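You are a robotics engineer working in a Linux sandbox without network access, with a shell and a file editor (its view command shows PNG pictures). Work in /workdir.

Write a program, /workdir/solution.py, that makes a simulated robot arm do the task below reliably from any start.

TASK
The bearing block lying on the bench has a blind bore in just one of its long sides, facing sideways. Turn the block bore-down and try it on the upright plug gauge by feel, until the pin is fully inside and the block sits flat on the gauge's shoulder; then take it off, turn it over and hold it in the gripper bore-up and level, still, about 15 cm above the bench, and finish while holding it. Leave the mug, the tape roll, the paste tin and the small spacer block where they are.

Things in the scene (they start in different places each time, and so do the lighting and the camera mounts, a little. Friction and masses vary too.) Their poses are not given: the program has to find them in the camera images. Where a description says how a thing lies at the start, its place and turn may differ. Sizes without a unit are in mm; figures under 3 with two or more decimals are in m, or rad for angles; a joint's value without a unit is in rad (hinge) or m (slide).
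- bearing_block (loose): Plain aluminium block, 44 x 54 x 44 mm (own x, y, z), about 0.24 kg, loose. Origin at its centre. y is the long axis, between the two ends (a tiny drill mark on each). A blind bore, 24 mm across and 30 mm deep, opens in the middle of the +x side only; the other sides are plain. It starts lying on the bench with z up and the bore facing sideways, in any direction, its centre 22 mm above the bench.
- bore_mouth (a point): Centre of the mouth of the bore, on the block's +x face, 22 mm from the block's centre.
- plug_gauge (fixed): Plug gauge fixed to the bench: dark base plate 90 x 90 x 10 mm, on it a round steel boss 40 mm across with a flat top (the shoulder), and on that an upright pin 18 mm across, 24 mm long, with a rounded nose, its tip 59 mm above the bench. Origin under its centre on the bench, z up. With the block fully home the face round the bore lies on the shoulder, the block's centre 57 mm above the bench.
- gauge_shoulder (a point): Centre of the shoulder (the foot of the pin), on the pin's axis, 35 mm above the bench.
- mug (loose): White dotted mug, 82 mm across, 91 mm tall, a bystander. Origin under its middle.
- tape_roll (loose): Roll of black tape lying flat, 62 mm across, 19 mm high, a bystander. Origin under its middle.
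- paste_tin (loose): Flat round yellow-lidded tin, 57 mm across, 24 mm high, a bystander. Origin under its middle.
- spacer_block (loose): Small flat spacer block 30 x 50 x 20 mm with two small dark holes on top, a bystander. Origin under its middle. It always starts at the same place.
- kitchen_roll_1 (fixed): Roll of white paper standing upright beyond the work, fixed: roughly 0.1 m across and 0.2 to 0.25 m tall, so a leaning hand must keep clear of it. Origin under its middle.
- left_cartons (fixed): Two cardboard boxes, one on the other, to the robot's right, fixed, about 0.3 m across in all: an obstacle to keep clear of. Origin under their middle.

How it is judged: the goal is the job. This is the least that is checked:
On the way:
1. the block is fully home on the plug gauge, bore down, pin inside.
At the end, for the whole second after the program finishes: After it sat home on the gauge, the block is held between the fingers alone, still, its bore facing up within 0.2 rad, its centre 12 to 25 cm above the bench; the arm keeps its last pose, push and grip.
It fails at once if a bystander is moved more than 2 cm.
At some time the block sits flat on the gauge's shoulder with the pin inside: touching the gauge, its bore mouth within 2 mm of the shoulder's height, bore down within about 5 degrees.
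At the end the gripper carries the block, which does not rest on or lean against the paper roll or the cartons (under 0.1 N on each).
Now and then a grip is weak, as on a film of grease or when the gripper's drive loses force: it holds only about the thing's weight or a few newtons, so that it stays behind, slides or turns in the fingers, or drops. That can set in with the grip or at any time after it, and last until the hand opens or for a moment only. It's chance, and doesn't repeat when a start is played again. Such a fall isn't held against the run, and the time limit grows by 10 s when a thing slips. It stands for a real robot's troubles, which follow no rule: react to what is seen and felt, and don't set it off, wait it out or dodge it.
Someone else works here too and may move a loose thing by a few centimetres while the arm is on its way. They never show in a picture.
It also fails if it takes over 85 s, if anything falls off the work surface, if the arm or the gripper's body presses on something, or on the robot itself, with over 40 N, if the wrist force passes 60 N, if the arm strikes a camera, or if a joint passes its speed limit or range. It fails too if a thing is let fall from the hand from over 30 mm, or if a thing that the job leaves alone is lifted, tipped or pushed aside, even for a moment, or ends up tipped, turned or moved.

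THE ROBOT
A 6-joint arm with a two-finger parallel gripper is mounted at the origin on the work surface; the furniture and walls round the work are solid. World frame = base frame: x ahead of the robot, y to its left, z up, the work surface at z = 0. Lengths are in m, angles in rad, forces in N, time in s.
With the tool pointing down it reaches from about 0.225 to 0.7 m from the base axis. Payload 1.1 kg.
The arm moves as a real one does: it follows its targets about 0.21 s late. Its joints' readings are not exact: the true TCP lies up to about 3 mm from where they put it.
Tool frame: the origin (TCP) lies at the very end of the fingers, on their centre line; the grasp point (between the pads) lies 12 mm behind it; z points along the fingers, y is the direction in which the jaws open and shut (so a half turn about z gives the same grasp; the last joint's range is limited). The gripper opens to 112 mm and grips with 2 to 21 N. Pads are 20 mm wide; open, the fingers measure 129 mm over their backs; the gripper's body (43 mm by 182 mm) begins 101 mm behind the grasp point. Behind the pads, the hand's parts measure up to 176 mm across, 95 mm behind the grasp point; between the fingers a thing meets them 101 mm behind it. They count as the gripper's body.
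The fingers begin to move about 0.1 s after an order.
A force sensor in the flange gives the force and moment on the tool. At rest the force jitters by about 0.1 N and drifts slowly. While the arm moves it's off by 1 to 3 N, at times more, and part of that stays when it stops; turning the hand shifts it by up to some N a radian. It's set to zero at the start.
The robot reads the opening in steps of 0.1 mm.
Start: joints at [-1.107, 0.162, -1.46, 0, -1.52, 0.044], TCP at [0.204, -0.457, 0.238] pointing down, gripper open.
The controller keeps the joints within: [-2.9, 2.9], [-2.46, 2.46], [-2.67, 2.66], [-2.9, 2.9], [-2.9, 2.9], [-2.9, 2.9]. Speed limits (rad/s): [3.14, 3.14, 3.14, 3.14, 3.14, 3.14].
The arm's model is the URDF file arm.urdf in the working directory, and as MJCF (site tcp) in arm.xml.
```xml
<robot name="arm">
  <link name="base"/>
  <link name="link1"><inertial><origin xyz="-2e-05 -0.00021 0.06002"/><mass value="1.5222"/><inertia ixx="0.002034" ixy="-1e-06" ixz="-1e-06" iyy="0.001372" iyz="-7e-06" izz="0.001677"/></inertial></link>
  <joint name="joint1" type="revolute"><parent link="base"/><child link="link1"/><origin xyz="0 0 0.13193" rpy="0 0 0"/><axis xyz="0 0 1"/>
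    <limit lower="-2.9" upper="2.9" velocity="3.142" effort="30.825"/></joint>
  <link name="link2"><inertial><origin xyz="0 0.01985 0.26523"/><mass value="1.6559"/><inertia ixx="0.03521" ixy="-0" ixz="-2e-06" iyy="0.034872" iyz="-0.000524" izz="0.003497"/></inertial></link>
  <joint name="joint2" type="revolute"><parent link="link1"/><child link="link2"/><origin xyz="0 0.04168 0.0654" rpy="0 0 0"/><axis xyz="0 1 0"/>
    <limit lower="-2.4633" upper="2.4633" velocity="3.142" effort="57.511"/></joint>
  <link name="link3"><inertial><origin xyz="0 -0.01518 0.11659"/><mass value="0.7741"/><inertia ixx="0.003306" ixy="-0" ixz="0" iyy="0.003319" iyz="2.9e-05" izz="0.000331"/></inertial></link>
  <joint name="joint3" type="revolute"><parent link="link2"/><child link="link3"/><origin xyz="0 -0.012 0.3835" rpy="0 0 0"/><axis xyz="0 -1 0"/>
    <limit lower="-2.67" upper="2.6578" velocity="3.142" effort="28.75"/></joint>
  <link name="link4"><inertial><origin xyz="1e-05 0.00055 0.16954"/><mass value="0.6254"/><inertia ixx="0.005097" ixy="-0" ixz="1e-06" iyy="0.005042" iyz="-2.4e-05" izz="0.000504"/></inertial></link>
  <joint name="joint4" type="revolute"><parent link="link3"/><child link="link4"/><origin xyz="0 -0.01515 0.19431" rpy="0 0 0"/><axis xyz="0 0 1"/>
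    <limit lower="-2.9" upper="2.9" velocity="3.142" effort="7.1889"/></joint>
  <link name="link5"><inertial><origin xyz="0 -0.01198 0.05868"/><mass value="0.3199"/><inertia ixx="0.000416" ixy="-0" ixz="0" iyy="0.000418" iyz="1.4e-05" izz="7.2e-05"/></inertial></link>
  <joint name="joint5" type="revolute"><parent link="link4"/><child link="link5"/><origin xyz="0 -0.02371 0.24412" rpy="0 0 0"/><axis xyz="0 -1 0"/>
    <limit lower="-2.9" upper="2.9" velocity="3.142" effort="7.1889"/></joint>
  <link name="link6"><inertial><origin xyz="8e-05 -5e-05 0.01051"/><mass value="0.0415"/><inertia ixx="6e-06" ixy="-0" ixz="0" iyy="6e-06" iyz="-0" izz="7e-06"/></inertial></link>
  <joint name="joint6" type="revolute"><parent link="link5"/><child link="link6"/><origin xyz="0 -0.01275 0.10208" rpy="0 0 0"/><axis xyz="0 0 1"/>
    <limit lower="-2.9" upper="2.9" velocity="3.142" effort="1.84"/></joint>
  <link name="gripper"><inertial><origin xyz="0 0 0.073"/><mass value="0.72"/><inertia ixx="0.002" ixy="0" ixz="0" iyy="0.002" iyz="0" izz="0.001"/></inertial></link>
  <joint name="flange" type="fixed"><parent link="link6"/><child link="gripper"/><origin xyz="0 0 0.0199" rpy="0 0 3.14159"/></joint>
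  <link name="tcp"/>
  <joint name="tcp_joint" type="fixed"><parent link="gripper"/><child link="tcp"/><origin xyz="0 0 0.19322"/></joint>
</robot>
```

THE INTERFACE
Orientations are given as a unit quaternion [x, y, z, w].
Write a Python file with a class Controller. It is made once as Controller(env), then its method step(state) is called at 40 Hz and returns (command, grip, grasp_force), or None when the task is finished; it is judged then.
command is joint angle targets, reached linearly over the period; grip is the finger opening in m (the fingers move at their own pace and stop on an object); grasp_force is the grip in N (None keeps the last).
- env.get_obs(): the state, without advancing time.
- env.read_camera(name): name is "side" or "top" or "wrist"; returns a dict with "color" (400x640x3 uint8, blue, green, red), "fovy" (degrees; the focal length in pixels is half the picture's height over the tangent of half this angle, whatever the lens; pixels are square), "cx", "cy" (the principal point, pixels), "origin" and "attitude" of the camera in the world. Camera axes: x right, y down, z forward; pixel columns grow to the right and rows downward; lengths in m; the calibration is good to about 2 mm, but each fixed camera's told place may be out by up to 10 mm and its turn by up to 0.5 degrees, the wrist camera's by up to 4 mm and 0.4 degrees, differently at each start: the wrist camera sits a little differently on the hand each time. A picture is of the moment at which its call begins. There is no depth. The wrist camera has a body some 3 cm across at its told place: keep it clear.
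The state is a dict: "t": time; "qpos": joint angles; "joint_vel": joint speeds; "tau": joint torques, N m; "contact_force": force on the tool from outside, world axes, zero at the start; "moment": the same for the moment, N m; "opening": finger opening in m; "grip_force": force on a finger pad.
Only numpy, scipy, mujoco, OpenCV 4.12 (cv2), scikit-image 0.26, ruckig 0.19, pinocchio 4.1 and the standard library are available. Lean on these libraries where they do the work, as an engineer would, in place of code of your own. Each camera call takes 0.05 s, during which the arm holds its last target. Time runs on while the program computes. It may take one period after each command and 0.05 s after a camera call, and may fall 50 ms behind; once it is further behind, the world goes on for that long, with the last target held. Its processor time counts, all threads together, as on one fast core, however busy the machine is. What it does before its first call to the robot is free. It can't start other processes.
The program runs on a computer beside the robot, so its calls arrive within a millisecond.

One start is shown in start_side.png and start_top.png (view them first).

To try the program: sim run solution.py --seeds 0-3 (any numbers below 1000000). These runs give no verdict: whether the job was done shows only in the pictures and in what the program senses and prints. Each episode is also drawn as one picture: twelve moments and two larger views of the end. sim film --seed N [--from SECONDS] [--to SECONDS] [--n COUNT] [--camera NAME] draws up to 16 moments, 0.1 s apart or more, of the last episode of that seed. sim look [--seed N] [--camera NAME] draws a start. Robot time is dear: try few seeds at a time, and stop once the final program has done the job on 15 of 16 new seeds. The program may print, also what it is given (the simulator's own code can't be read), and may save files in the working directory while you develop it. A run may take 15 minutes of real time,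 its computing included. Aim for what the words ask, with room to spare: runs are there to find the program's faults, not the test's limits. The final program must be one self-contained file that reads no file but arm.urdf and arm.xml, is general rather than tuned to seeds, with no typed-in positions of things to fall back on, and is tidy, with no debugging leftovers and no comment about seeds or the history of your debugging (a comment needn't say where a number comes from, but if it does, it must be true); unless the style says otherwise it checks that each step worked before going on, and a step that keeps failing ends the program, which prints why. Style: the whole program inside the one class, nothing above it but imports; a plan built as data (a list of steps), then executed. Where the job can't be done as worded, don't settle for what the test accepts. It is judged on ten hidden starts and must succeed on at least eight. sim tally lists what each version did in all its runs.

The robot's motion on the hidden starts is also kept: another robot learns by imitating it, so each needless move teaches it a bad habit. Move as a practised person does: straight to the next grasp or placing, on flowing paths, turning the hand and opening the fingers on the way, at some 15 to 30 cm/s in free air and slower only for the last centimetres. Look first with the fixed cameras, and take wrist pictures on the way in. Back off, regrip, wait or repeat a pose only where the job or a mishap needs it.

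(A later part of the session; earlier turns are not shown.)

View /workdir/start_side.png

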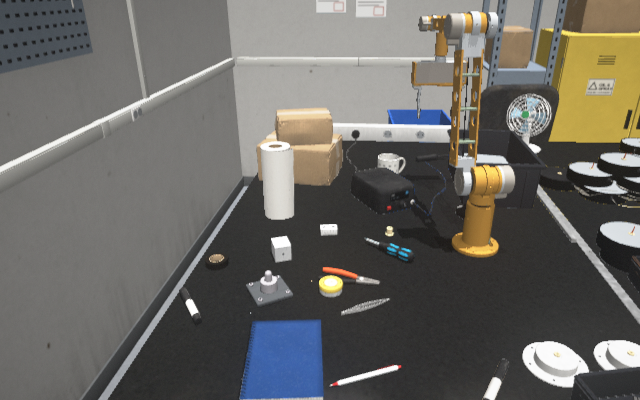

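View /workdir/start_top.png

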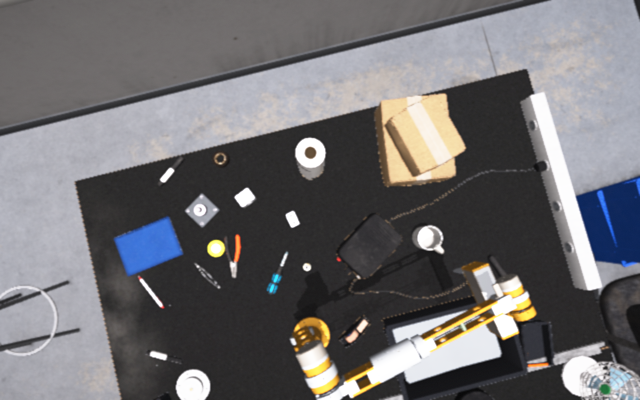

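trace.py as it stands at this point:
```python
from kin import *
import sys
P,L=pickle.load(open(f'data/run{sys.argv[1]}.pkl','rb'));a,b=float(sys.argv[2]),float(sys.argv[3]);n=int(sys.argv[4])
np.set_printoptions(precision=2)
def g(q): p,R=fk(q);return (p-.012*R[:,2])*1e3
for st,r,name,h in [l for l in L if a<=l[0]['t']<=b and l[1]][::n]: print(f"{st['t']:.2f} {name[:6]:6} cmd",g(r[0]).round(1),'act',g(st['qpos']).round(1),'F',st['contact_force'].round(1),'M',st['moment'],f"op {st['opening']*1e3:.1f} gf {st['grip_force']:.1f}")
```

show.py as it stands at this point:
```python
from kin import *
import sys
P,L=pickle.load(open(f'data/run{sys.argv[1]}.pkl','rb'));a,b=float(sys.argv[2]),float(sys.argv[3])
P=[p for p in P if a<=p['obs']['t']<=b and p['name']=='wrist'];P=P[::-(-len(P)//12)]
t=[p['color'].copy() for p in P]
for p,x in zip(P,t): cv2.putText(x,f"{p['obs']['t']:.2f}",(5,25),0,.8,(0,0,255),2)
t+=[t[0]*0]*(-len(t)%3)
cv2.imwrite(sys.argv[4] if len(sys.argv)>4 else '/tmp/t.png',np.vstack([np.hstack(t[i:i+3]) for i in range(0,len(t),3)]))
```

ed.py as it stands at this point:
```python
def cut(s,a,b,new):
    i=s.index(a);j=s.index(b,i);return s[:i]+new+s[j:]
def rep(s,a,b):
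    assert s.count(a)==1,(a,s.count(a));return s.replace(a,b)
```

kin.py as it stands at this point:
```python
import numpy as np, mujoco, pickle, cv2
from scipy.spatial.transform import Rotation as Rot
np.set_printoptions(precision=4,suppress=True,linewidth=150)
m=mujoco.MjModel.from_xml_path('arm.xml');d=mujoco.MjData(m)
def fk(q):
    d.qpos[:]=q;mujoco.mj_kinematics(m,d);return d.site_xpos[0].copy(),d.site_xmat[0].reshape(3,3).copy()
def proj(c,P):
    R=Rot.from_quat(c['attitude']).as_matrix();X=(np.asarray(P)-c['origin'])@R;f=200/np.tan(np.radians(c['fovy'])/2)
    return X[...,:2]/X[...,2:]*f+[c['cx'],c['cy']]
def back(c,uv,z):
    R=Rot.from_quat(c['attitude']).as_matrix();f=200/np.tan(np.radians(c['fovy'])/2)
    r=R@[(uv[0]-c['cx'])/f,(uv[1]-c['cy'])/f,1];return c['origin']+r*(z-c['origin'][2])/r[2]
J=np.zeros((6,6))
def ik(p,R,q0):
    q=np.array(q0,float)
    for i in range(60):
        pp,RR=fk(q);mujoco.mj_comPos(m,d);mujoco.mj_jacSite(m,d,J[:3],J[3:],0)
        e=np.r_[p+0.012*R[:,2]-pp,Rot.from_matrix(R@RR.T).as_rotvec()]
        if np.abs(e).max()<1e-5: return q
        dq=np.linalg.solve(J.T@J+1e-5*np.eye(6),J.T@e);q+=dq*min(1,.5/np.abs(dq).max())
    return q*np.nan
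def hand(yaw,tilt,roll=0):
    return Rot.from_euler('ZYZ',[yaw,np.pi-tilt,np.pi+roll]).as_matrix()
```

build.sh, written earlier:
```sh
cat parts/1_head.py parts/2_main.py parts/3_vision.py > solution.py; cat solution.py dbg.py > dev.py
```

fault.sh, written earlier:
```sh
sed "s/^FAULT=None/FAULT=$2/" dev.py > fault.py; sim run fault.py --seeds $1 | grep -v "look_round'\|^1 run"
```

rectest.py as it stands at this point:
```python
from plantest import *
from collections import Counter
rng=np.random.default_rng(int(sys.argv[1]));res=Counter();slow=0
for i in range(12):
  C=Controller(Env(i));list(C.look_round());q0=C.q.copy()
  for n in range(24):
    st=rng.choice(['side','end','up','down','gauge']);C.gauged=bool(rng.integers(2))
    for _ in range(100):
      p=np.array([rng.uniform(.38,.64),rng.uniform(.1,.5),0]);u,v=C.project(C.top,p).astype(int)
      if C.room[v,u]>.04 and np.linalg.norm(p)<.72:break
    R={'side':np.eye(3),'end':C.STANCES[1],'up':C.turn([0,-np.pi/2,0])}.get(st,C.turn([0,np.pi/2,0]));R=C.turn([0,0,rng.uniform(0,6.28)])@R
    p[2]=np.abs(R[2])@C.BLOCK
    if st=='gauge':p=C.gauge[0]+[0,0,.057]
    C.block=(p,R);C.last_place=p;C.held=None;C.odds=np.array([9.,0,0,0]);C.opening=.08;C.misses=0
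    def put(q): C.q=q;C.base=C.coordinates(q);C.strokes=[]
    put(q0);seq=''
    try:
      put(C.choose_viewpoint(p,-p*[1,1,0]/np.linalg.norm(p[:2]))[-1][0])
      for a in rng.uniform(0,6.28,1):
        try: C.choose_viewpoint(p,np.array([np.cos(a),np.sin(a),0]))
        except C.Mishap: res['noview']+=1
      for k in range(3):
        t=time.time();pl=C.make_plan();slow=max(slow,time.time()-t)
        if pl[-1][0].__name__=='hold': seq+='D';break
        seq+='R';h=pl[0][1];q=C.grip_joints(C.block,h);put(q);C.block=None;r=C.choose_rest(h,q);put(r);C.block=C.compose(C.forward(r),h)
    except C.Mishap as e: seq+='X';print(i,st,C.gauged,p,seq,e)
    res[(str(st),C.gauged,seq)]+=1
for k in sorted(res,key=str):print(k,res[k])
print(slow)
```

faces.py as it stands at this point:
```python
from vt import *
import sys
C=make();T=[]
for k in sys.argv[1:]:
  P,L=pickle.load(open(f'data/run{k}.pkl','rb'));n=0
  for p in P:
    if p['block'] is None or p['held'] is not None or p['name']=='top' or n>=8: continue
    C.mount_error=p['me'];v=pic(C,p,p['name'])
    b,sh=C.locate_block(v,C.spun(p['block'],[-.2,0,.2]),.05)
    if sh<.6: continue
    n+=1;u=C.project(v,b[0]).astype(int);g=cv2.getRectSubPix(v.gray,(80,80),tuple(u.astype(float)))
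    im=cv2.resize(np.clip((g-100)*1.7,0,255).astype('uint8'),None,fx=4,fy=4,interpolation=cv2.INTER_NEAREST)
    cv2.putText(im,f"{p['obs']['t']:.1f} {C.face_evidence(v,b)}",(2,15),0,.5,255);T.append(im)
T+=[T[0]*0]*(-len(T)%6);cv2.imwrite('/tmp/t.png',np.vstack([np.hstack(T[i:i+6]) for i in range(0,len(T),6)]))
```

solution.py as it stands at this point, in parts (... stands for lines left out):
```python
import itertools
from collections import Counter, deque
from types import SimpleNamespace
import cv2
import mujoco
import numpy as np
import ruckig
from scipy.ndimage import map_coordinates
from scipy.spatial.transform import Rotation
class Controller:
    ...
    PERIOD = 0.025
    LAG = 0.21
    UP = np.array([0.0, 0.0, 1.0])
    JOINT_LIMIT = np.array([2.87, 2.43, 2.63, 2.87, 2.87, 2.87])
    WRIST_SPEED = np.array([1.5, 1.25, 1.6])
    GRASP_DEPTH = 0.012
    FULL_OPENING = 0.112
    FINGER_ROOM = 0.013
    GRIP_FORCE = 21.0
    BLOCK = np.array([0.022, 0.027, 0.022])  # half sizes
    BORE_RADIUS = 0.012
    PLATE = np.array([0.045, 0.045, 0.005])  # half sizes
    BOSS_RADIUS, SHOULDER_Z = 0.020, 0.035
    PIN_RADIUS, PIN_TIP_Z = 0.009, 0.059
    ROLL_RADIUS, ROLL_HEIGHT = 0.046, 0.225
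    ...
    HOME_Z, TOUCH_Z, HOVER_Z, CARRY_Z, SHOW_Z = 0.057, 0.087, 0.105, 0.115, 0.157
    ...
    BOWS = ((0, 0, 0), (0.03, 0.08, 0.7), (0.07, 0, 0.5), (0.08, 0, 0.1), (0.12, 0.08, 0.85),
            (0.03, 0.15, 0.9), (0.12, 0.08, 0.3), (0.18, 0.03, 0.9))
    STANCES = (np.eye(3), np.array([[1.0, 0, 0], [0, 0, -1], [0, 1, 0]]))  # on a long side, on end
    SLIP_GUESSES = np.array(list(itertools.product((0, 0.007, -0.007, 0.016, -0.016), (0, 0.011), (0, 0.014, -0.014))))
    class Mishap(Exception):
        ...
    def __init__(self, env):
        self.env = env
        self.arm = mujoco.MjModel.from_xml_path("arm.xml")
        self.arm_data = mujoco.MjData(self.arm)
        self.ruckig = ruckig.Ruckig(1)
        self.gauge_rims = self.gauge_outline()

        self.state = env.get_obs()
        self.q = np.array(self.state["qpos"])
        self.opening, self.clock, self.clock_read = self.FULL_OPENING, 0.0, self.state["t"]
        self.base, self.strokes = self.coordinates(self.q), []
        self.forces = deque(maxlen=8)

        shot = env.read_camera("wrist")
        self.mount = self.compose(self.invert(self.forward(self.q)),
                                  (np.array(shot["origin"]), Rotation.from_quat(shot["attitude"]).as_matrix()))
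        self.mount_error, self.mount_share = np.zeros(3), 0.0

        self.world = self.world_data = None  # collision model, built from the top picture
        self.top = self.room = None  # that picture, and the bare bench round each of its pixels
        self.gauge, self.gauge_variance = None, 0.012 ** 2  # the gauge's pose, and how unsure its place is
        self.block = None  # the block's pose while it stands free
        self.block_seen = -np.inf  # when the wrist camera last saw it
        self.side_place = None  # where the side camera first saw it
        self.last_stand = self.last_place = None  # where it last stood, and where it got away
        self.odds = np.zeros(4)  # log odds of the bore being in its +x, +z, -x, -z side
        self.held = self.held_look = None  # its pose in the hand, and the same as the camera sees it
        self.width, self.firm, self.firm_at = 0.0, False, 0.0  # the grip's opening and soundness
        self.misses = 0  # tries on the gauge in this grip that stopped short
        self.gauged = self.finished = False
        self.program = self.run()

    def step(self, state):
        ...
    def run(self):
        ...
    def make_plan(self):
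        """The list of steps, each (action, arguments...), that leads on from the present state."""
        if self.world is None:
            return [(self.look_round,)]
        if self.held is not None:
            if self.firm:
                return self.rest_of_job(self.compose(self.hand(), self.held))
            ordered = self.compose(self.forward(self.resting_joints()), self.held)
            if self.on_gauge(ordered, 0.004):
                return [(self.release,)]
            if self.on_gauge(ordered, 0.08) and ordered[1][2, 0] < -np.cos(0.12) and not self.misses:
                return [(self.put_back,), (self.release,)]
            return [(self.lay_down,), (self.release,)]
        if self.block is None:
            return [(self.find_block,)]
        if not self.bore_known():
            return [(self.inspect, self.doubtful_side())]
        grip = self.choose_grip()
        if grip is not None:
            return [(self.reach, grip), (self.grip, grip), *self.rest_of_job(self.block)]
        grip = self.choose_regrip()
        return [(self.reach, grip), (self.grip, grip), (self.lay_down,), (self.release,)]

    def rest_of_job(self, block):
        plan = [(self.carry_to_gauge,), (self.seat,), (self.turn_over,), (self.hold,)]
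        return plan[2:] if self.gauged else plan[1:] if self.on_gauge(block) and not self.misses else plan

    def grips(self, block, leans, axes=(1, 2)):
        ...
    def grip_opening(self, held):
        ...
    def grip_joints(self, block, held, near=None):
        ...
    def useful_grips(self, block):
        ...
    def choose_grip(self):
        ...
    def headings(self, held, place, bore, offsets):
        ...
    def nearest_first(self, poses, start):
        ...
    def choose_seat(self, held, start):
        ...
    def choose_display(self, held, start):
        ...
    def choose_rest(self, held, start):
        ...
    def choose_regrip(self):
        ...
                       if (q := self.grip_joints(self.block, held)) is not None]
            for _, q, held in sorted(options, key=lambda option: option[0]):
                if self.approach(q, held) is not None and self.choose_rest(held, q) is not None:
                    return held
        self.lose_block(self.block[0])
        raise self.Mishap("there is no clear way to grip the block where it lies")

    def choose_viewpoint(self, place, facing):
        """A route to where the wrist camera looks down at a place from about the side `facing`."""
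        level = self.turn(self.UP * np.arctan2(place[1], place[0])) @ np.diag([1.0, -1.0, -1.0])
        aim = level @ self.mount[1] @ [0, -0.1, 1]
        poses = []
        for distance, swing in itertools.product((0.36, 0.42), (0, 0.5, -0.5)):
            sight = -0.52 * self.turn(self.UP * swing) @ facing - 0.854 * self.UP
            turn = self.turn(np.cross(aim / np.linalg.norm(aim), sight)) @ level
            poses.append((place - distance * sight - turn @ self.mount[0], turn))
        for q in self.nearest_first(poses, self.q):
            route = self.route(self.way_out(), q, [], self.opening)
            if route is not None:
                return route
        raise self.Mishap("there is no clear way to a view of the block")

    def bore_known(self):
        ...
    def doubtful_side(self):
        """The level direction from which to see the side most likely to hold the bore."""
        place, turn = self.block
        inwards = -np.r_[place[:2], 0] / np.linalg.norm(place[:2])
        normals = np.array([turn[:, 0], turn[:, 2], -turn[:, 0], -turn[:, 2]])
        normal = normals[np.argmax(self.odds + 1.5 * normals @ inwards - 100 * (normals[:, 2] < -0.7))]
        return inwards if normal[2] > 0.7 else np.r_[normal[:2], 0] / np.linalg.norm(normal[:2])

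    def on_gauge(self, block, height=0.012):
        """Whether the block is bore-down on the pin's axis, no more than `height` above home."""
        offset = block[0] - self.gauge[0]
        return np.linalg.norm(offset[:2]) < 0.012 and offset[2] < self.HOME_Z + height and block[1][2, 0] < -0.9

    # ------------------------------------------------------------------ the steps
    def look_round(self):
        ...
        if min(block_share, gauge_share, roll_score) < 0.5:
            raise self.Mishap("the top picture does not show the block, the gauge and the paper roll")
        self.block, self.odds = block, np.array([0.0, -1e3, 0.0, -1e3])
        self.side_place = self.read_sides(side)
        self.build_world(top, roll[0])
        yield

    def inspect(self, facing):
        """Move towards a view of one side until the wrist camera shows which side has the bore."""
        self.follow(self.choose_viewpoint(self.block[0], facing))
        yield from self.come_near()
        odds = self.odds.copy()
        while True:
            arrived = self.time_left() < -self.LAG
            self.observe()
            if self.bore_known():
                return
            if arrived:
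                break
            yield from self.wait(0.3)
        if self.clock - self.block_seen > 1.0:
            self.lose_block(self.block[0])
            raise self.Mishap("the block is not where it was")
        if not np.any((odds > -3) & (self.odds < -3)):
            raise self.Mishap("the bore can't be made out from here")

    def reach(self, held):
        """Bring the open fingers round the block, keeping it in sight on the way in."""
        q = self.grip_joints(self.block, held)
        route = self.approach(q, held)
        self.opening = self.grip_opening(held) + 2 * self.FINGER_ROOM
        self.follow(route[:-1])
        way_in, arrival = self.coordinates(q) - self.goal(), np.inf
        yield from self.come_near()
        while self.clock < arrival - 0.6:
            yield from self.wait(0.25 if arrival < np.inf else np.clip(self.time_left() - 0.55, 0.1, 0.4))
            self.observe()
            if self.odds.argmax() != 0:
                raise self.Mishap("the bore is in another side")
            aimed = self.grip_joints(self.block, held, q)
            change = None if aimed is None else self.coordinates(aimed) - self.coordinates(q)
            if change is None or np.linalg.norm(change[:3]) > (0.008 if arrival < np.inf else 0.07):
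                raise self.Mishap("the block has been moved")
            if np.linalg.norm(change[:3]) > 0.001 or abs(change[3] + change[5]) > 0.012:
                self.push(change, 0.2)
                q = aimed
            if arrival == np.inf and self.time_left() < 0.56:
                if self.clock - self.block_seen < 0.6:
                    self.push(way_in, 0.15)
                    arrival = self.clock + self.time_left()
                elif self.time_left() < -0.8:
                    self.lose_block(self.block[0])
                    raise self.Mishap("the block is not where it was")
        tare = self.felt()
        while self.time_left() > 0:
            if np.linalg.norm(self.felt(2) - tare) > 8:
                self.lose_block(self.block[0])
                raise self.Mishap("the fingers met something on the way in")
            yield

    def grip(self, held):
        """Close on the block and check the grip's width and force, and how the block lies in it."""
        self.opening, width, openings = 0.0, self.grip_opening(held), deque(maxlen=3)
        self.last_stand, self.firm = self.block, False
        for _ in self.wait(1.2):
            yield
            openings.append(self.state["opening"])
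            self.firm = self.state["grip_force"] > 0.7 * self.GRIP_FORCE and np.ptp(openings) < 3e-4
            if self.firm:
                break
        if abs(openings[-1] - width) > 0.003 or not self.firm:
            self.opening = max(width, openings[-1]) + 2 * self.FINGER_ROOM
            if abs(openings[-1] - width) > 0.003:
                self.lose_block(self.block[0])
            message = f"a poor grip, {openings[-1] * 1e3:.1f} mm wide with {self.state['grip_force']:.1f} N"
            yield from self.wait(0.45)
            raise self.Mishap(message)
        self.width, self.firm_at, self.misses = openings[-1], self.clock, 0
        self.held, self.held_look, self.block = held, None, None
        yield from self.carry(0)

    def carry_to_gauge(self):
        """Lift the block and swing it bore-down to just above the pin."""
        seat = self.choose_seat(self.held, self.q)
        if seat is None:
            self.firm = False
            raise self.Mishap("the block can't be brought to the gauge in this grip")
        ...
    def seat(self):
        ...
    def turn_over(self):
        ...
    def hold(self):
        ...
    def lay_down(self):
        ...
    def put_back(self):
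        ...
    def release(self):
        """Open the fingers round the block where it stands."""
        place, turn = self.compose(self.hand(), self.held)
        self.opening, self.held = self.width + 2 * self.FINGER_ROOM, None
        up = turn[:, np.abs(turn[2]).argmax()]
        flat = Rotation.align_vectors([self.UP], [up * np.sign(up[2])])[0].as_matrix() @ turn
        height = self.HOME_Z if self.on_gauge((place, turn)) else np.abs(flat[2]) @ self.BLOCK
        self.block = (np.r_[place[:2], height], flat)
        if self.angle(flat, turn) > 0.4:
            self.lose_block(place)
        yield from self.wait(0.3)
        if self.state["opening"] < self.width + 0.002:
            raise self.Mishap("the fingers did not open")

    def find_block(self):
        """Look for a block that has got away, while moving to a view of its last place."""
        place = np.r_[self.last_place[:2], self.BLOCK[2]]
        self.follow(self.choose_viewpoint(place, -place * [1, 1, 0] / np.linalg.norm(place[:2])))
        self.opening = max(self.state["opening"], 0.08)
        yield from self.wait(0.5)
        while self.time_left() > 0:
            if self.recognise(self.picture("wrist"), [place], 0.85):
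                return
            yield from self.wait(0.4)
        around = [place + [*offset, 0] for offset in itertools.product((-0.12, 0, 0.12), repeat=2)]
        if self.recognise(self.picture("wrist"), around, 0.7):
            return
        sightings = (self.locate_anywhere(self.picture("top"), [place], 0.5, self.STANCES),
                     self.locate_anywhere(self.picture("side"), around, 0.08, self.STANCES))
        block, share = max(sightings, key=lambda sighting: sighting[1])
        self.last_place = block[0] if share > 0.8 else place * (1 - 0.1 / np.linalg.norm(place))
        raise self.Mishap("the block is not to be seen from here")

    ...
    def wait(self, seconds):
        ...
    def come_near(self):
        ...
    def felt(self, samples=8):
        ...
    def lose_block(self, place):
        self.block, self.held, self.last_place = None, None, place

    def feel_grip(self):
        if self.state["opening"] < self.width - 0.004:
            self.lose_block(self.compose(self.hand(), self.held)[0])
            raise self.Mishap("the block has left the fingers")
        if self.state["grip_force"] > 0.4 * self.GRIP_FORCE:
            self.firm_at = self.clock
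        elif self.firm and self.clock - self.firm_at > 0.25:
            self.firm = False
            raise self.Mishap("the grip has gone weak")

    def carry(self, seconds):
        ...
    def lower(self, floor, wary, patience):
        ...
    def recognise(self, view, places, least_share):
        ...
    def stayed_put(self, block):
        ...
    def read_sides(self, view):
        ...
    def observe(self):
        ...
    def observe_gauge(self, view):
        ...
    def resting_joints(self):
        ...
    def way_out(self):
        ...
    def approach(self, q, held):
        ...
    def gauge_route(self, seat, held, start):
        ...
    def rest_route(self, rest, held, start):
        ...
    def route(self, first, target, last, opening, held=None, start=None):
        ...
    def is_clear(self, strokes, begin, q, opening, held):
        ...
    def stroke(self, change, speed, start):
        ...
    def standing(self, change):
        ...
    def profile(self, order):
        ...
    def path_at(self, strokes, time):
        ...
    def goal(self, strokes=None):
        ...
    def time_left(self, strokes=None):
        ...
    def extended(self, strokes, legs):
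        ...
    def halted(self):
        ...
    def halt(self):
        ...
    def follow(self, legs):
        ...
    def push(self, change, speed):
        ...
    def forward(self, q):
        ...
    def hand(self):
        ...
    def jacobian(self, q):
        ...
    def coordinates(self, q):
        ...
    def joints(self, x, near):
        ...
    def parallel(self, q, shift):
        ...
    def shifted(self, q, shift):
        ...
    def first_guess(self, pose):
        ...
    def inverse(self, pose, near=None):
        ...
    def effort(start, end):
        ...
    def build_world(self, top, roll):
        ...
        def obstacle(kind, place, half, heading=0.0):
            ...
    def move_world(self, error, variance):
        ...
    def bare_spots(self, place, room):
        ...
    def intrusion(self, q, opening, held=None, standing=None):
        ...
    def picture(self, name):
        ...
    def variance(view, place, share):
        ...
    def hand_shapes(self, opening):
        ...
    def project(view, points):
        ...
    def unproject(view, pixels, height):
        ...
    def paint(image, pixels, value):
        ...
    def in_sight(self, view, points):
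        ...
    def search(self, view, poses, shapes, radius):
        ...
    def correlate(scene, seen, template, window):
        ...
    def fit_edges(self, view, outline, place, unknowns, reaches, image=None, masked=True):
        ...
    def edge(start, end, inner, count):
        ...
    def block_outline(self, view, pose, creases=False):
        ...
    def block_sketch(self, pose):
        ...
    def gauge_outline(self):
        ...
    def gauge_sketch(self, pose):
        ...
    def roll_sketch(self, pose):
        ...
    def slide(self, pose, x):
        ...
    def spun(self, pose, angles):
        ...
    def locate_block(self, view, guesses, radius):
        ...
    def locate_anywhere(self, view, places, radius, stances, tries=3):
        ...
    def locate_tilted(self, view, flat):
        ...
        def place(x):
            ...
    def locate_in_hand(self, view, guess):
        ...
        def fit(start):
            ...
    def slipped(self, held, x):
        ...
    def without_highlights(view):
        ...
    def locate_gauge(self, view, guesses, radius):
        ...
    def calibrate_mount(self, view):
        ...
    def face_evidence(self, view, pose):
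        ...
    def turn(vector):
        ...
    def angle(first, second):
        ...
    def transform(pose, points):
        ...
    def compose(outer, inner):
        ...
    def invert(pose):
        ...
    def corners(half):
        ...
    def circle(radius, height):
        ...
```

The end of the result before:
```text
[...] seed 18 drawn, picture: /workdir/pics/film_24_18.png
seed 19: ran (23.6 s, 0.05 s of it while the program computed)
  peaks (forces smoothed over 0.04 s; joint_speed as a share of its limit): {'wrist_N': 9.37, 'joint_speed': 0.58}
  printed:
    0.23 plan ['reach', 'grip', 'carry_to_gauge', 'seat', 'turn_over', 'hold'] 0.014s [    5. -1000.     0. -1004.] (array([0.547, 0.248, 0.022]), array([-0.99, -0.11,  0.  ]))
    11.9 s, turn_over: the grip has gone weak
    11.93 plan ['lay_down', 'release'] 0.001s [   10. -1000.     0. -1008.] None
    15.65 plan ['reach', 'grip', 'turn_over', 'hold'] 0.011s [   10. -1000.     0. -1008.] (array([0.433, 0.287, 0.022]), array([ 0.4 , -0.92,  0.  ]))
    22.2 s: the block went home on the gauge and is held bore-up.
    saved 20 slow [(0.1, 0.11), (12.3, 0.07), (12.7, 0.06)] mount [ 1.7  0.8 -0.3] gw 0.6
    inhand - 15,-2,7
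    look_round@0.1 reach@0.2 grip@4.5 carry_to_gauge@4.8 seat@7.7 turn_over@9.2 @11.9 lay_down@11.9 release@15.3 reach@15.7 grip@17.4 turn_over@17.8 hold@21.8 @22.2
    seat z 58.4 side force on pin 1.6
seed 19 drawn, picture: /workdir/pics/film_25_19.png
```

```bash
cd /workdir; python trace.py 17 13.2 14.9 4;python trace.py 17 16.2 17.7 4; python show.py 17 12.5 20.5 /tmp/w.png; python show.py 19 6.5 13 /tmp/t.png
```

View /tmp/w.png

View /tmp/t.png

```text
13.21 reach  cmd [531.7 399.8  72.3] act [518.7 392.4  97.6] F [2.9 4.  6.8] M [-0.16  0.04  0.16] op 80.0 gf 0.0
13.31 reach  cmd [534.9 402.3  63.5] act [524.2 396.7  87.1] F [2.4 4.7 5.3] M [-0.17  0.1   0.21] op 80.0 gf 0.0
13.41 reach  cmd [536.7 403.6  58.6] act [528.9 399.9  76.1] F [2.8 4.5 5.7] M [-0.17  0.08  0.18] op 80.0 gf 0.0
13.51 reach  cmd [537.3 404.   57.1] act [532.4 402.1  67.4] F [2.8 4.1 5.4] M [-0.18  0.11  0.17] op 80.0 gf 0.0
13.61 grip   cmd [537.3 404.1  57. ] act [534.8 403.3  61.9] F [2.8 4.5 6.5] M [-0.17  0.09  0.16] op 80.0 gf 0.0
13.71 grip   cmd [537.3 404.1  57. ] act [536.3 403.6  59.2] F [2.7 4.3 6.3] M [-0.19  0.12  0.17] op 80.0 gf 0.0
13.81 grip   cmd [537.3 404.1  57. ] act [537.2 403.6  58.1] F [2.5 4.6 5.9] M [-0.17  0.12  0.19] op 71.7 gf 0.0
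13.91 grip   cmd [537.3 404.1  57. ] act [537.6 403.4  57.6] F [2.6 4.3 6.2] M [-0.17  0.12  0.2 ] op 59.0 gf 0.0
14.01 turn_o cmd [537.3 404.1  57.1] act [537.4 404.   57.5] F [2.5 3.9 6.8] M [-0.16  0.03  0.11] op 54.0 gf 20.9
14.16 turn_o cmd [537.3 404.1  58.6] act [537.5 404.   57.5] F [2.6 4.3 6.6] M [-0.18  0.03  0.19] op 54.0 gf 16.2
14.26 turn_o cmd [537.3 404.1  63.1] act [537.5 404.   57.5] F [2.5 4.4 6.8] M [-0.16 -0.01  0.19] op 54.0 gf 14.2
14.36 turn_o cmd [537.3 404.1  71.2] act [537.5 404.   57.5] F [2.  4.8 5.3] M [-0.32  0.25  0.2 ] op 54.0 gf 14.2
14.46 turn_o cmd [537.3 404.1  82.1] act [537.7 404.   61.6] F [2.9 5.  4.4] M [-0.34  0.3   0.19] op 54.0 gf 14.2
14.61 put_ba cmd [537.3 404.1  99.8] act [537.9 404.2  74.6] F [3.2 5.  4.6] M [-0.31  0.26  0.2 ] op 53.9 gf 14.2
14.71 put_ba cmd [537.3 404.1 109.9] act [537.8 404.1  85.2] F [3.2 4.6 4.7] M [-0.3   0.28  0.18] op 53.6 gf 14.2
14.81 find_b cmd [537.3 404.  116.8] act [539.1 403.6  98.4] F [3.1 5.2 5.4] M [-0.15  0.1   0.18] op 31.9 gf 0.0
16.21 reach  cmd [535.8 402.8  59.5] act [525.8 398.5  79.1] F [2.6 4.4 6.9] M [-0.18  0.08  0.18] op 80.0 gf 0.0
16.31 reach  cmd [536.6 403.3  57.3] act [529.6 400.9  69.2] F [2.8 4.9 5.9] M [-0.17  0.12  0.21] op 80.0 gf 0.0
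16.41 reach  cmd [536.7 403.4  57. ] act [532.4 402.4  62.9] F [3.2 4.9 6.2] M [-0.18  0.15  0.19] op 80.0 gf 0.0
16.51 grip   cmd [536.7 403.4  57. ] act [534.5 403.1  59.7] F [2.7 4.8 6.1] M [-0.17  0.15  0.19] op 80.0 gf 0.0
16.61 grip   cmd [536.7 403.4  57. ] act [535.9 403.1  58.3] F [2.9 4.5 6.3] M [-0.17  0.11  0.17] op 74.6 gf 0.0
16.71 grip   cmd [536.7 403.4  57. ] act [536.7 402.9  57.7] F [2.9 4.3 6.3] M [-0.16  0.1   0.19] op 62.2 gf 0.0
16.81 grip   cmd [536.7 403.4  57. ] act [536.7 403.3  57.5] F [2.  4.4 7.1] M [-0.14  0.05  0.27] op 53.9 gf 21.0
16.96 turn_o cmd [536.7 403.4  58. ] act [536.8 403.3  57.5] F [2.6 3.6 7.2] M [-0.25 -0.06  0.09] op 53.9 gf 21.0
17.06 turn_o cmd [536.7 403.4  61.6] act [536.9 403.3  57.5] F [2.2 4.2 7. ] M [-0.19  0.05  0.18] op 53.9 gf 21.0
17.16 turn_o cmd [536.7 403.4  68.8] act [536.9 403.3  57.5] F [2.6 4.4 6.2] M [-0.22  0.05  0.19] op 53.9 gf 21.0
17.26 turn_o cmd [536.7 403.4  79.2] act [536.5 402.8  58.2] F [2.1 4.3 3. ] M [-0.51  0.61  0.22] op 53.9 gf 21.0
17.41 put_ba cmd [536.7 403.4  96.9] act [536.8 402.6  70.5] F [3.  4.6 3.1] M [-0.48  0.55  0.19] op 53.9 gf 21.0
17.51 put_ba cmd [536.7 403.4 107.6] act [537.  402.6  80.8] F [3.2 4.2 2.8] M [-0.5   0.58  0.18] op 53.7 gf 21.0
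17.61 find_b cmd [536.7 403.4 115.4] act [538.1 402.8  95. ] F [2.8 4.3 6. ] M [-0.19  0.12  0.14] op 41.8 gf 0.0
```

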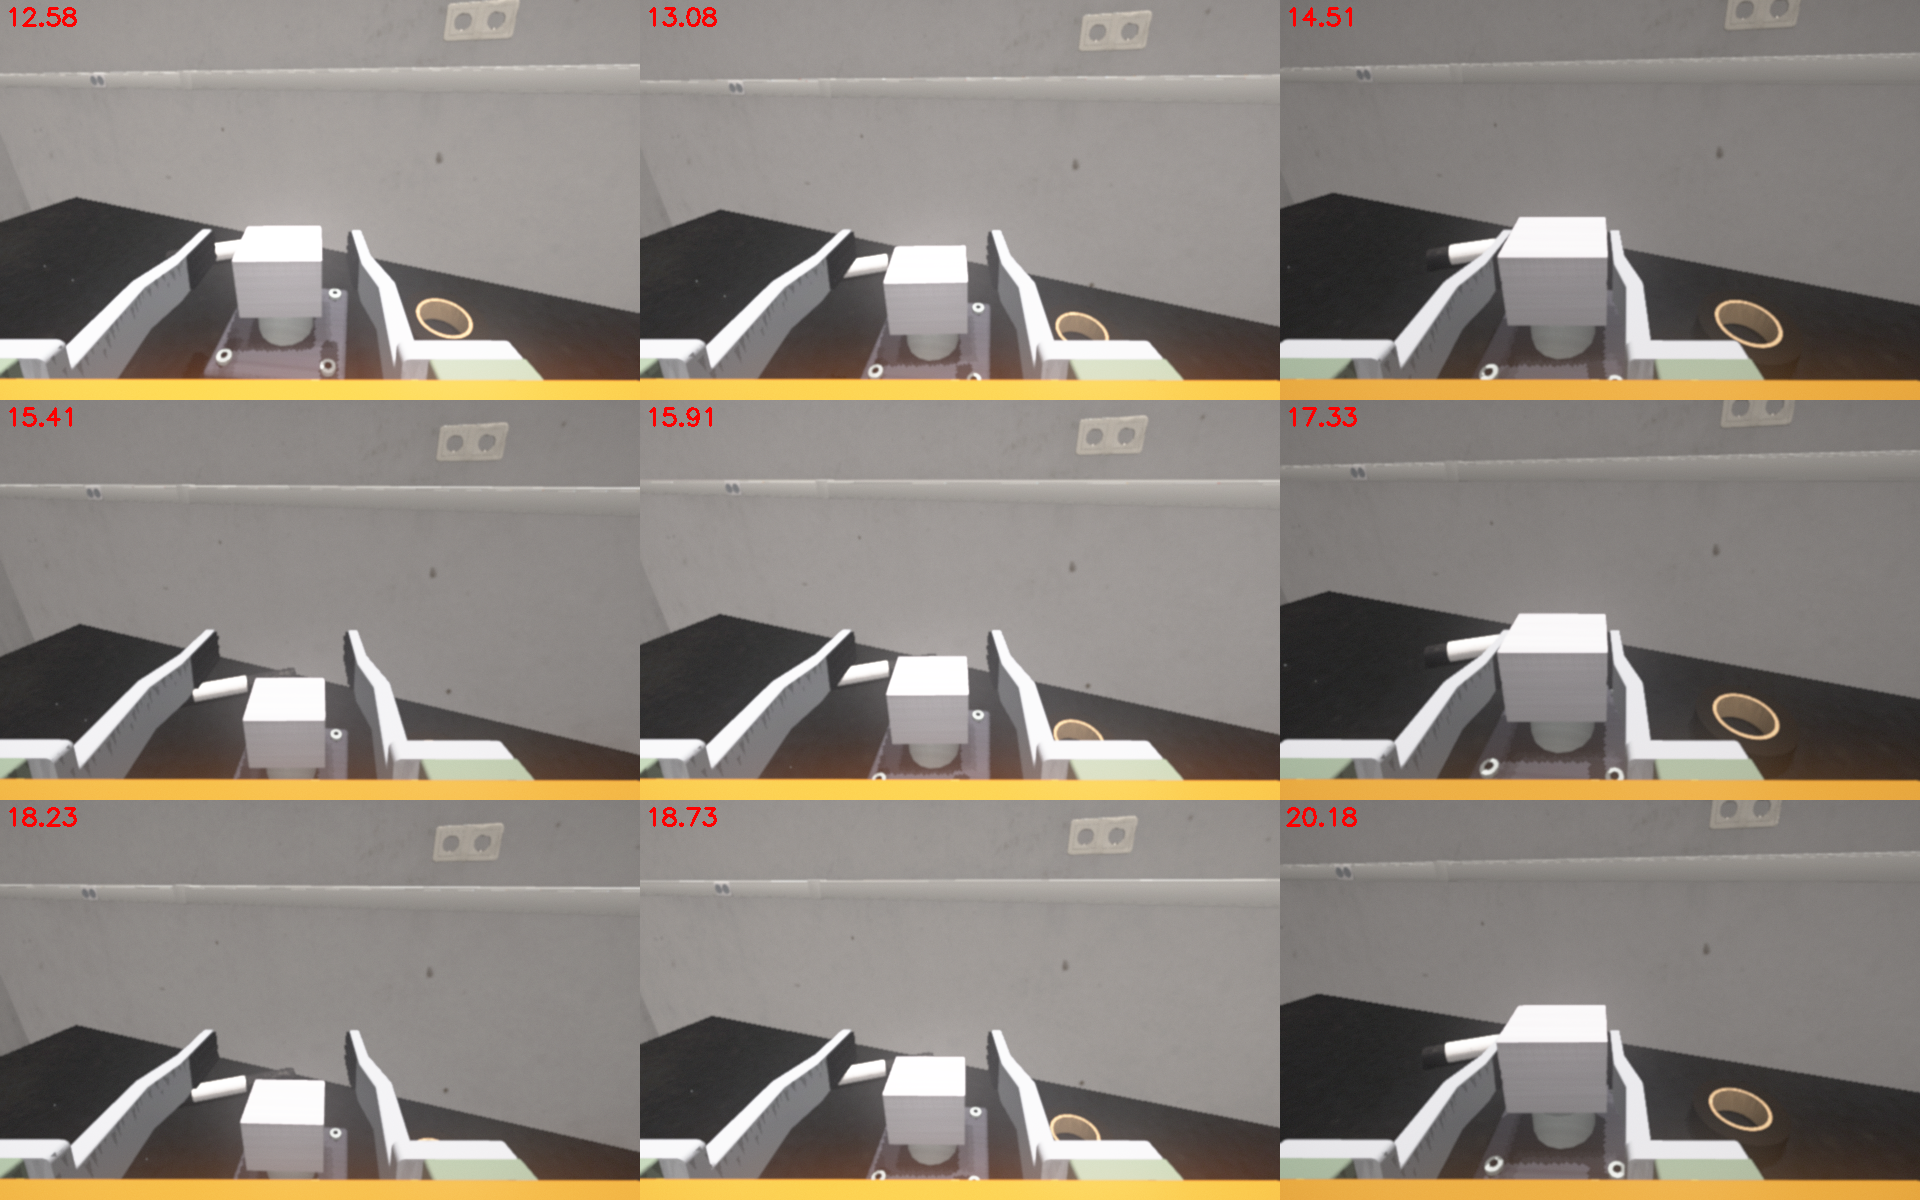

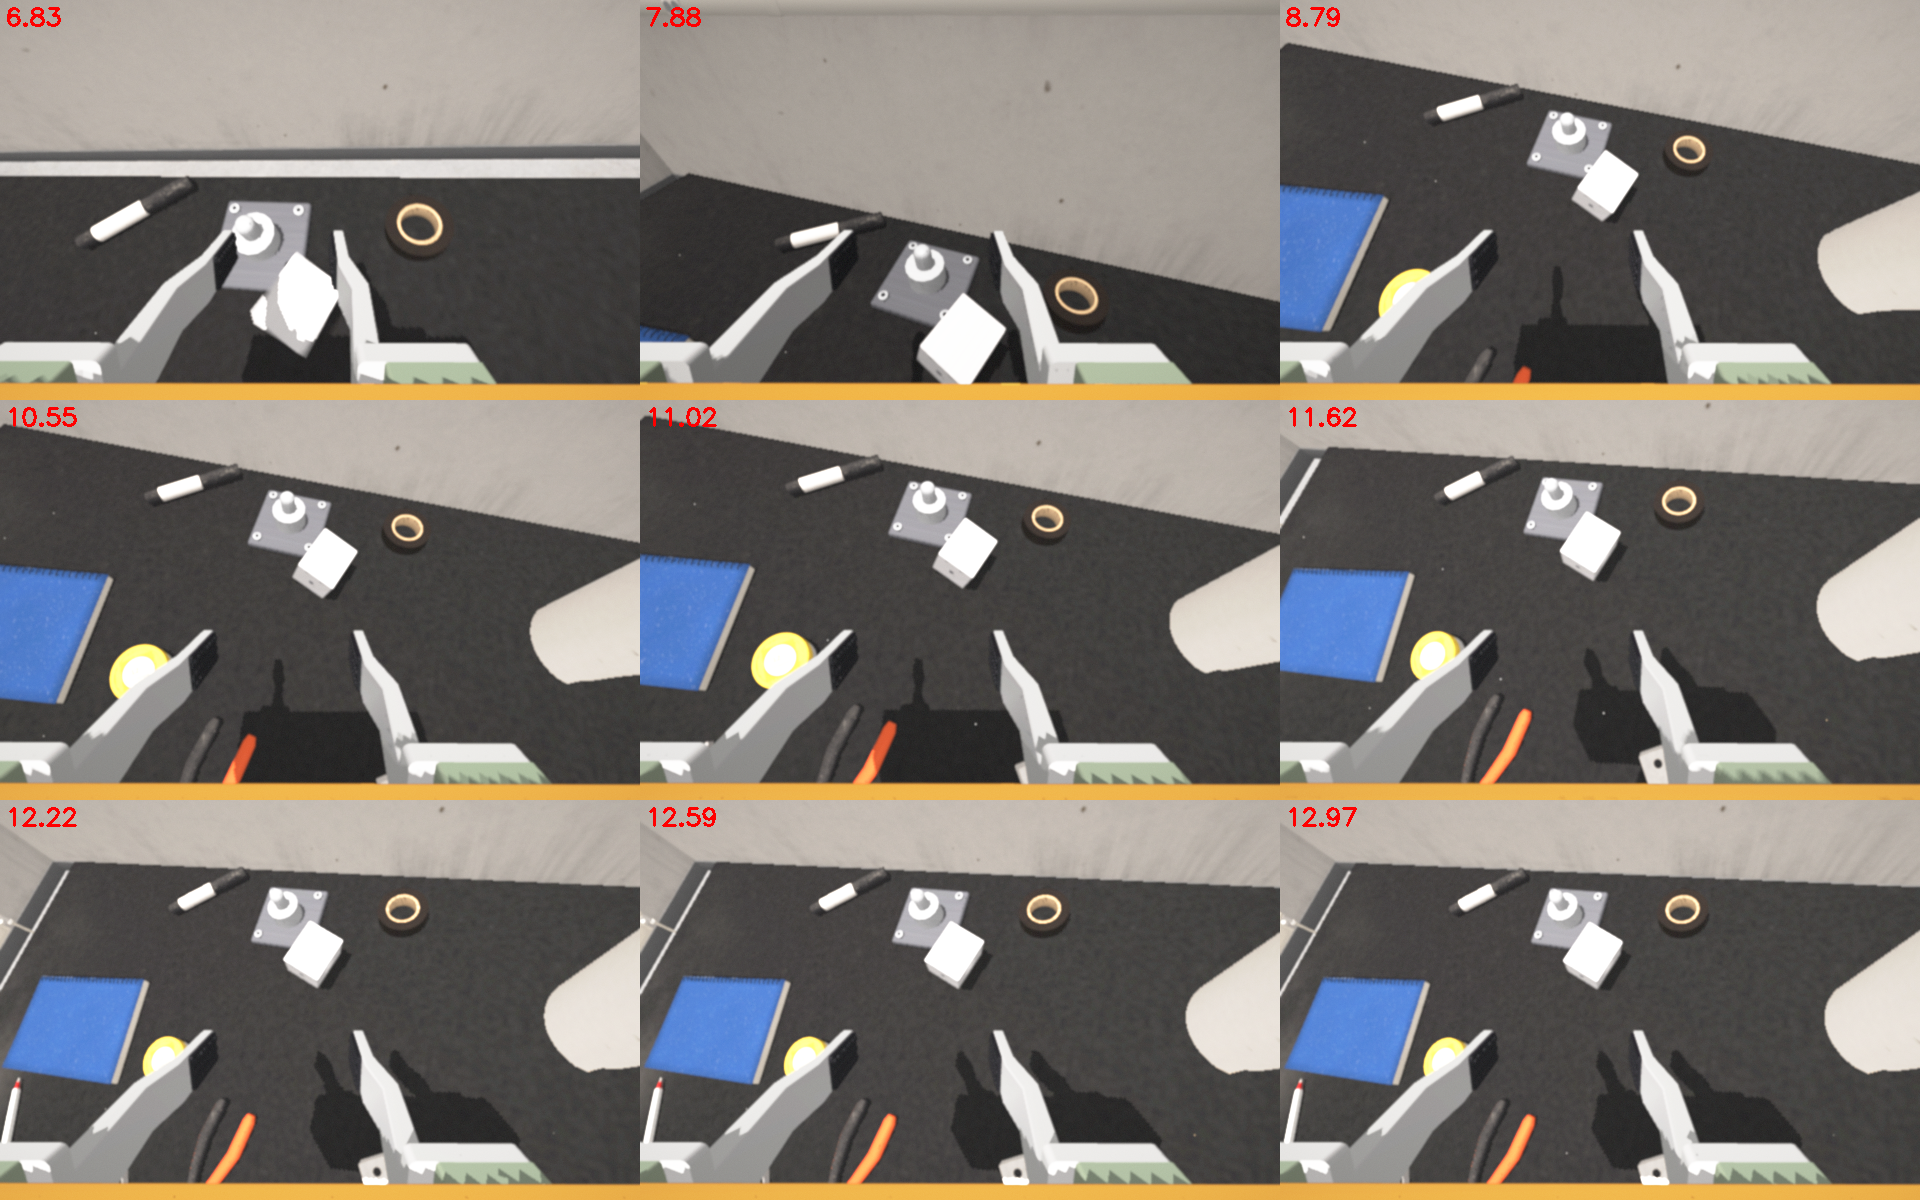

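```bash
cd /workdir; python - <<'E'
from ed import *
s=open('parts/2_main.py').read()
s=cut(s,"        if not self.bore_known():\n            return [(self.inspect","        grip = self.choose_regrip()",'''        if self.bore_known():
            grip = self.choose_grip()
            if grip is not None:
                return [(self.reach, grip), (self.grip, grip), *self.rest_of_job(self.block)]
        elif self.blind_looks < 2:
            return [(self.inspect, self.doubtful_side())]
''')
s=rep(s,"        self.gauged = self.finished","        self.blind_looks = 0  # looks for the bore in a row that have told nothing\n        self.gauged = self.finished")
s=cut(s,"    def choose_viewpoint(","    def on_gauge(",'''    def choose_viewpoint(self, place, normal):
        """A route to where the wrist camera looks at a place and has a fair view of a side with this normal."""
        outwards = self.turn(self.UP * np.arctan2(place[1], place[0]))
        level = outwards @ np.diag([1.0, -1.0, -1.0])
        aim = level @ self.mount[1] @ [0, -0.1, 0.995]
        facing = -outwards[:, 0] if normal[2] > 0.7 else normal * [1, 1, 0] / np.linalg.norm(normal[:2])
        poses = []
        for distance, swing, elevation in itertools.product((0.36, 0.42), (0, 0.5, -0.5), (1.02, 0.8, 0.6)):
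            sight = -np.cos(elevation) * self.turn(self.UP * swing) @ facing - np.sin(elevation) * self.UP
            if -sight @ normal > 0.42 + 0.15 * self.blind_looks * (normal[2] < 0.7):
                axis = np.cross(aim, sight)
                turn = self.turn(axis / np.linalg.norm(axis) * np.arccos(aim @ sight)) @ level
                poses.append((place - distance * sight - turn @ self.mount[0], turn))
        for q in self.nearest_first(poses, self.q):
            route = self.route(self.way_out(), q, [], self.opening)
            if route is not None:
                return route
        return None

    def bore_known(self):
        """Name the likeliest side the block's +x side, and tell whether it stands out as the bore's."""
        k = self.odds.argmax()
        self.block = (self.block[0], self.block[1] @ self.turn([0, -k * np.pi / 2, 0]))
        self.odds = np.roll(self.odds, -k)
        return self.odds[0] - self.odds[1:].max() >= 3

    def doubtful_side(self):
        """The normal of the side most worth a look: one that may hold the bore and is easy to see."""
        place, turn = self.block
        inwards = -np.r_[place[:2], 0] / np.linalg.norm(place[:2])
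        normals = np.array([turn[:, 0], turn[:, 2], -turn[:, 0], -turn[:, 2]])
        return normals[np.argmax(self.odds + 1.5 * normals @ inwards - 1e4 * (normals[:, 2] < -0.7))]

''')
s=cut(s,"    def inspect(","    def reach(",'''    def inspect(self, normal):
        """Move towards a view of one side until the wrist camera shows which side has the bore."""
        route = self.choose_viewpoint(self.block[0], normal)
        self.blind_looks += 1
        if route is None:
            raise self.Mishap("there is no clear way to a view of the block's side")
        self.follow(route)
        yield from self.come_near()
        doubtful = np.sum(self.odds > -3)
        while True:
            arrived = self.time_left() < -self.LAG
            self.observe()
            if self.bore_known() or np.sum(self.odds > -3) < doubtful:
                self.blind_looks = 0
                return
            if arrived:
                break
            yield from self.wait(0.3)
        if self.clock - self.block_seen > 1.0:
            self.lose_block(self.block[0])
            raise self.Mishap("the block is not where it was")
        raise self.Mishap("the bore can't be made out from here")

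''')
s=rep(s,"        self.follow(self.choose_viewpoint(place, -place * [1, 1, 0] / np.linalg.norm(place[:2])))\n","        self.follow(self.choose_viewpoint(place, self.UP) or self.way_out())\n")
s=rep(s,"        self.opening, self.held = self.width + 2 * self.FINGER_ROOM, None","        self.opening, self.held, self.blind_looks = self.width + 2 * self.FINGER_ROOM, None, 0")
s=rep(s,"self.block, self.held, self.last_place = None, None, place","self.block, self.held, self.last_place, self.blind_looks = None, None, place, 0")
s=rep(s,"> 0.4 * self.GRIP_FORCE","> 0.8 * self.GRIP_FORCE");s=rep(s,"> 0.7 * self.GRIP_FORCE","> 0.8 * self.GRIP_FORCE")
s=rep(s,"            if self.odds.argmax() != 0:","            if self.odds[1:].max() > self.odds[0]:")
open('parts/2_main.py','w').write(s)
s=open('rectest.py').read()
s=rep(s,"-p*[1,1,0]/np.linalg.norm(p[:2]))[-1][0]","C.UP)[-1][0]");s=rep(s,"try: C.choose_viewpoint(p,np.array([np.cos(a),np.sin(a),0]))\n        except C.Mishap: res['noview']+=1","res['noview']+=C.choose_viewpoint(p,np.array([np.cos(a),np.sin(a),0])) is None")
open('rectest.py','w').write(s)
from kin import *
for k in (2,3,5,6,7,8,9,12,13):
  P,L=pickle.load(open(f'data/run{k}.pkl','rb'));print(round(min(l[0]['grip_force'] for l in L if l[2] in('seat','turn_over','carry_to_gauge','hold','lay_down')),1),end=' ')
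E
sh build.sh; python rectest.py 0 | grep "X\|noview"; sh fault.sh 18 "(.3,'carry_to_gauge',1.6)"; sh fault.sh 20-22 "(.5,'turn_over',2.3)"
```

```text
20.9 21.0 21.0 21.0 21.0 21.0 21.0 21.0 21.0 7 up False [0.6294 0.1654 0.022 ] X there is no clear way to grip the block where it lies
8 down True [0.5339 0.4624 0.022 ] RX there is no clear way to grip the block where it lies
10 down True [0.5881 0.1993 0.022 ] RX there is no clear way to grip the block where it lies
('down', True, 'RX') 2
('up', False, 'X') 1
noview 24
seed 18: ran (26.02 s, 0.44 s of it while the program computed)
  peaks (forces smoothed over 0.04 s; joint_speed as a share of its limit): {'wrist_N': 8.81, 'joint_speed': 0.58}; upsets: ['bearing_block was moved 35 mm at 2.8 s']
  printed:
    0.23 plan ['reach', 'grip', 'carry_to_gauge', 'seat', 'turn_over', 'hold'] 0.013s [    5. -1004.     0. -1000.] (array([0.502, 0.234, 0.022]), array([-0.99,  0.16,  0.  ]))
    6.9 s, carry_to_gauge: the grip has gone weak
    6.90 plan ['lay_down', 'release'] 0.000s [   10. -1012.    -8. -1000.] None
    6.9 s, lay_down: the block has left the fingers
    6.95 plan ['find_block'] 0.000s [   10. -1012.    -8. -1000.] None
    8.71 plan ['inspect'] 0.000s [ 0.  0. -4. -4.] (array([0.541, 0.294, 0.029]), array([ 0.09, -0.93, -0.36]))
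    10.59 plan ['reach', 'grip', 'lay_down', 'release'] 0.020s [  5.   0.  -4. -28.] (array([0.541, 0.292, 0.029]), array([ 0.09, -0.93, -0.36]))
    14.87 plan ['reach', 'grip', 'carry_to_gauge', 'seat', 'turn_over', 'hold'] 0.012s [ 10.   0.  -4. -32.] (array([0.543, 0.235, 0.022]), array([ 0.32, -0.95, -0.  ]))
    24.6 s: the block went home on the gauge and is held bore-up.
    saved 21 slow [(0.1, 0.11), (6.8, 0.06), (7.8, 0.09), (8.2, 0.11), (8.7, 0.34), (18.9, 0.07)] mount [ 3.3 -1.8  2.5] gw 0.3
    inhand - -1,4,-2 -
    look_round@0.1 reach@0.2 grip@4.4 carry_to_gauge@4.8 @6.9 lay_down@6.9 @6.9 find_block@7.0 inspect@8.7 reach@10.6 grip@12.6 lay_down@13.0 release@14.6 reach@14.9 grip@16.5 carry_to_gauge@16.9 seat@19.6 turn_over@21.1 hold@24.1 @24.6
    seat z 56.3 side force on pin 1.1
seed 18 drawn, picture: /workdir/pics/film_26_18.png
seed 20: ran (28.37 s, 0.07 s of it while the program computed)
  peaks (forces smoothed over 0.04 s; joint_speed as a share of its limit): {'wrist_N': 8.12, 'joint_speed': 0.59}; upsets: ['bearing_block was moved 26 mm at 2.8 s']
  printed:
    0.24 plan ['inspect'] 0.000s [    0. -1004.     0. -1000.] (array([0.598, 0.119, 0.022]), array([0.98, 0.22, 0.  ]))
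    1.64 plan ['reach', 'grip', 'lay_down', 'release'] 0.035s [    0. -1012.    -4. -1000.] (array([0.596, 0.128, 0.022]), array([0.97, 0.23, 0.  ]))
    6.77 plan ['reach', 'grip', 'carry_to_gauge', 'seat', 'turn_over', 'hold'] 0.011s [    0. -1024.   -12. -1000.] (array([0.578, 0.143, 0.022]), array([ 0.92, -0.39,  0.  ]))
    16.7 s, turn_over: the grip has gone weak
    16.74 plan ['lay_down', 'release'] 0.000s [    0. -1024.   -20. -1000.] None
    20.47 plan ['reach', 'grip', 'turn_over', 'hold'] 0.010s [    0. -1024.   -20. -1000.] (array([0.429, 0.288, 0.022]), array([ 0.41, -0.91,  0.  ]))
    27.0 s: the block went home on the gauge and is held bore-up.
    saved 24 slow [(0.1, 0.12), (1.6, 0.09), (12.1, 0.07), (16.5, 0.06), (17.1, 0.06), (17.9, 0.06), (18.3, 0.06), (18.7, 0.06), (19.1, 0.06), (19.4, 0.06)] mount [ 1.1 -1.6  1.3] gw 0.9
    inhand - - - - - - - - -
    look_round@0.1 inspect@0.2 reach@1.6 grip@4.3 lay_down@4.7 release@6.5 reach@6.8 grip@9.3 carry_to_gauge@9.7 seat@12.3 turn_over@14.0 @16.7 lay_down@16.7 release@20.1 reach@20.5 grip@22.1 turn_over@22.5 hold@26.5 @27.0
    seat z 55.1 side force on pin 1.4
seed 21: ran (22.97 s, 0.49 s of it while the program computed)
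  peaks (forces smoothed over 0.04 s; joint_speed as a share of its limit): {'wrist_N': 9.0, 'joint_speed': 0.62}
  printed:
    0.24 plan ['reach', 'grip', 'carry_to_gauge', 'seat', 'turn_over', 'hold'] 0.014s [    0. -1000.    -4. -1004.] (array([0.506, 0.282, 0.022]), array([-0.2 , -0.98,  0.  ]))
    12.0 s, turn_over: the grip has gone weak
    12.02 plan ['lay_down', 'release'] 0.000s [    0. -1000.   -16. -1008.] None
    12.3 s, lay_down: the block has left the fingers
    12.37 plan ['find_block'] 0.000s [    0. -1000.   -16. -1008.] None
    13.81 plan ['reach', 'grip', 'turn_over', 'hold'] 0.012s [ 5.  0.  0. -4.] (array([0.404, 0.37 , 0.027]), array([-0.42,  0.91,  0.  ]))
    21.6 s: the block went home on the gauge and is held bore-up.
    saved 22 slow [(0.1, 0.12), (6.9, 0.07), (11.3, 0.06), (11.8, 0.06), (12.4, 0.06), (12.9, 0.13), (13.3, 0.12), (13.8, 0.35)] mount [-0.1 -1.6  0.7] gw 0.5
    inhand - - -
    look_round@0.1 reach@0.2 grip@4.5 carry_to_gauge@4.9 seat@7.7 turn_over@9.3 @12.0 lay_down@12.0 @12.3 find_block@12.4 reach@13.8 grip@17.0 turn_over@17.4 hold@20.9 @21.6
    seat z 55.2 side force on pin 1.5
seed 22: ran (19.19 s, 1.92 s of it while the program computed)
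  peaks (forces smoothed over 0.04 s; joint_speed as a share of its limit): {'wrist_N': 7.08, 'joint_speed': 0.57}
  printed:
    0.24 plan ['reach', 'grip', 'carry_to_gauge', 'seat', 'turn_over', 'hold'] 0.012s [    5. -1004.     0. -1000.] (array([0.448, 0.266, 0.022]), array([0.33, 0.94, 0.  ]))
    11.5 s, turn_over: the grip has gone weak
    11.52 plan ['lay_down', 'release'] 0.000s [   10. -1012.   -12. -1000.] None
    11.8 s, lay_down: the block has left the fingers
    11.87 plan ['find_block'] 0.000s [   10. -1012.   -12. -1000.] None
    13.3 s, find_block: the block is not to be seen from here
    13.86 plan ['find_block'] 0.000s [   10. -1012.   -12. -1000.] None
    14.4 s, find_block: the block is not to be seen from here
    14.87 plan ['find_block'] 0.000s [   10. -1012.   -12. -1000.] None
    15.4 s, find_block: the block is not to be seen from here
    15.86 plan ['find_block'] 0.000s [   10. -1012.   -12. -1000.] None
    16.4 s, find_block: the block is not to be seen from here
    16.88 plan ['find_block'] 0.000s [   10. -1012.   -12. -1000.] None
    17.4 s, find_block: the block is not to be seen from here
    Giving up: find_block keeps failing.
    saved 23 slow [(0.1, 0.11), (11.3, 0.06), (11.9, 0.07), (12.4, 0.12), (12.8, 0.12), (13.3, 0.5), (14.4, 0.47), (15.4, 0.45), (16.4, 0.46), (17.4, 0.46)] mount [ 2.6 -1.9 -2.2] gw 3.4
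    inhand -
    look_round@0.1 reach@0.2 grip@4.3 carry_to_gauge@4.7 seat@7.2 turn_over@8.8 @11.5 lay_down@11.5 @11.8 find_block@11.9 @13.3 find_block@13.9 @14.4 find_block@14.9 @15.4 find_block@15.9 @16.4 find_block@16.9 @17.4
    seat z 57.8 side force on pin 1.2
seed 20 drawn, picture: /workdir/pics/film_29_20.png
seed 21 drawn, picture: /workdir/pics/film_29_21.png
seed 22 drawn, picture: /workdir/pics/film_29_22.png
3 run
```

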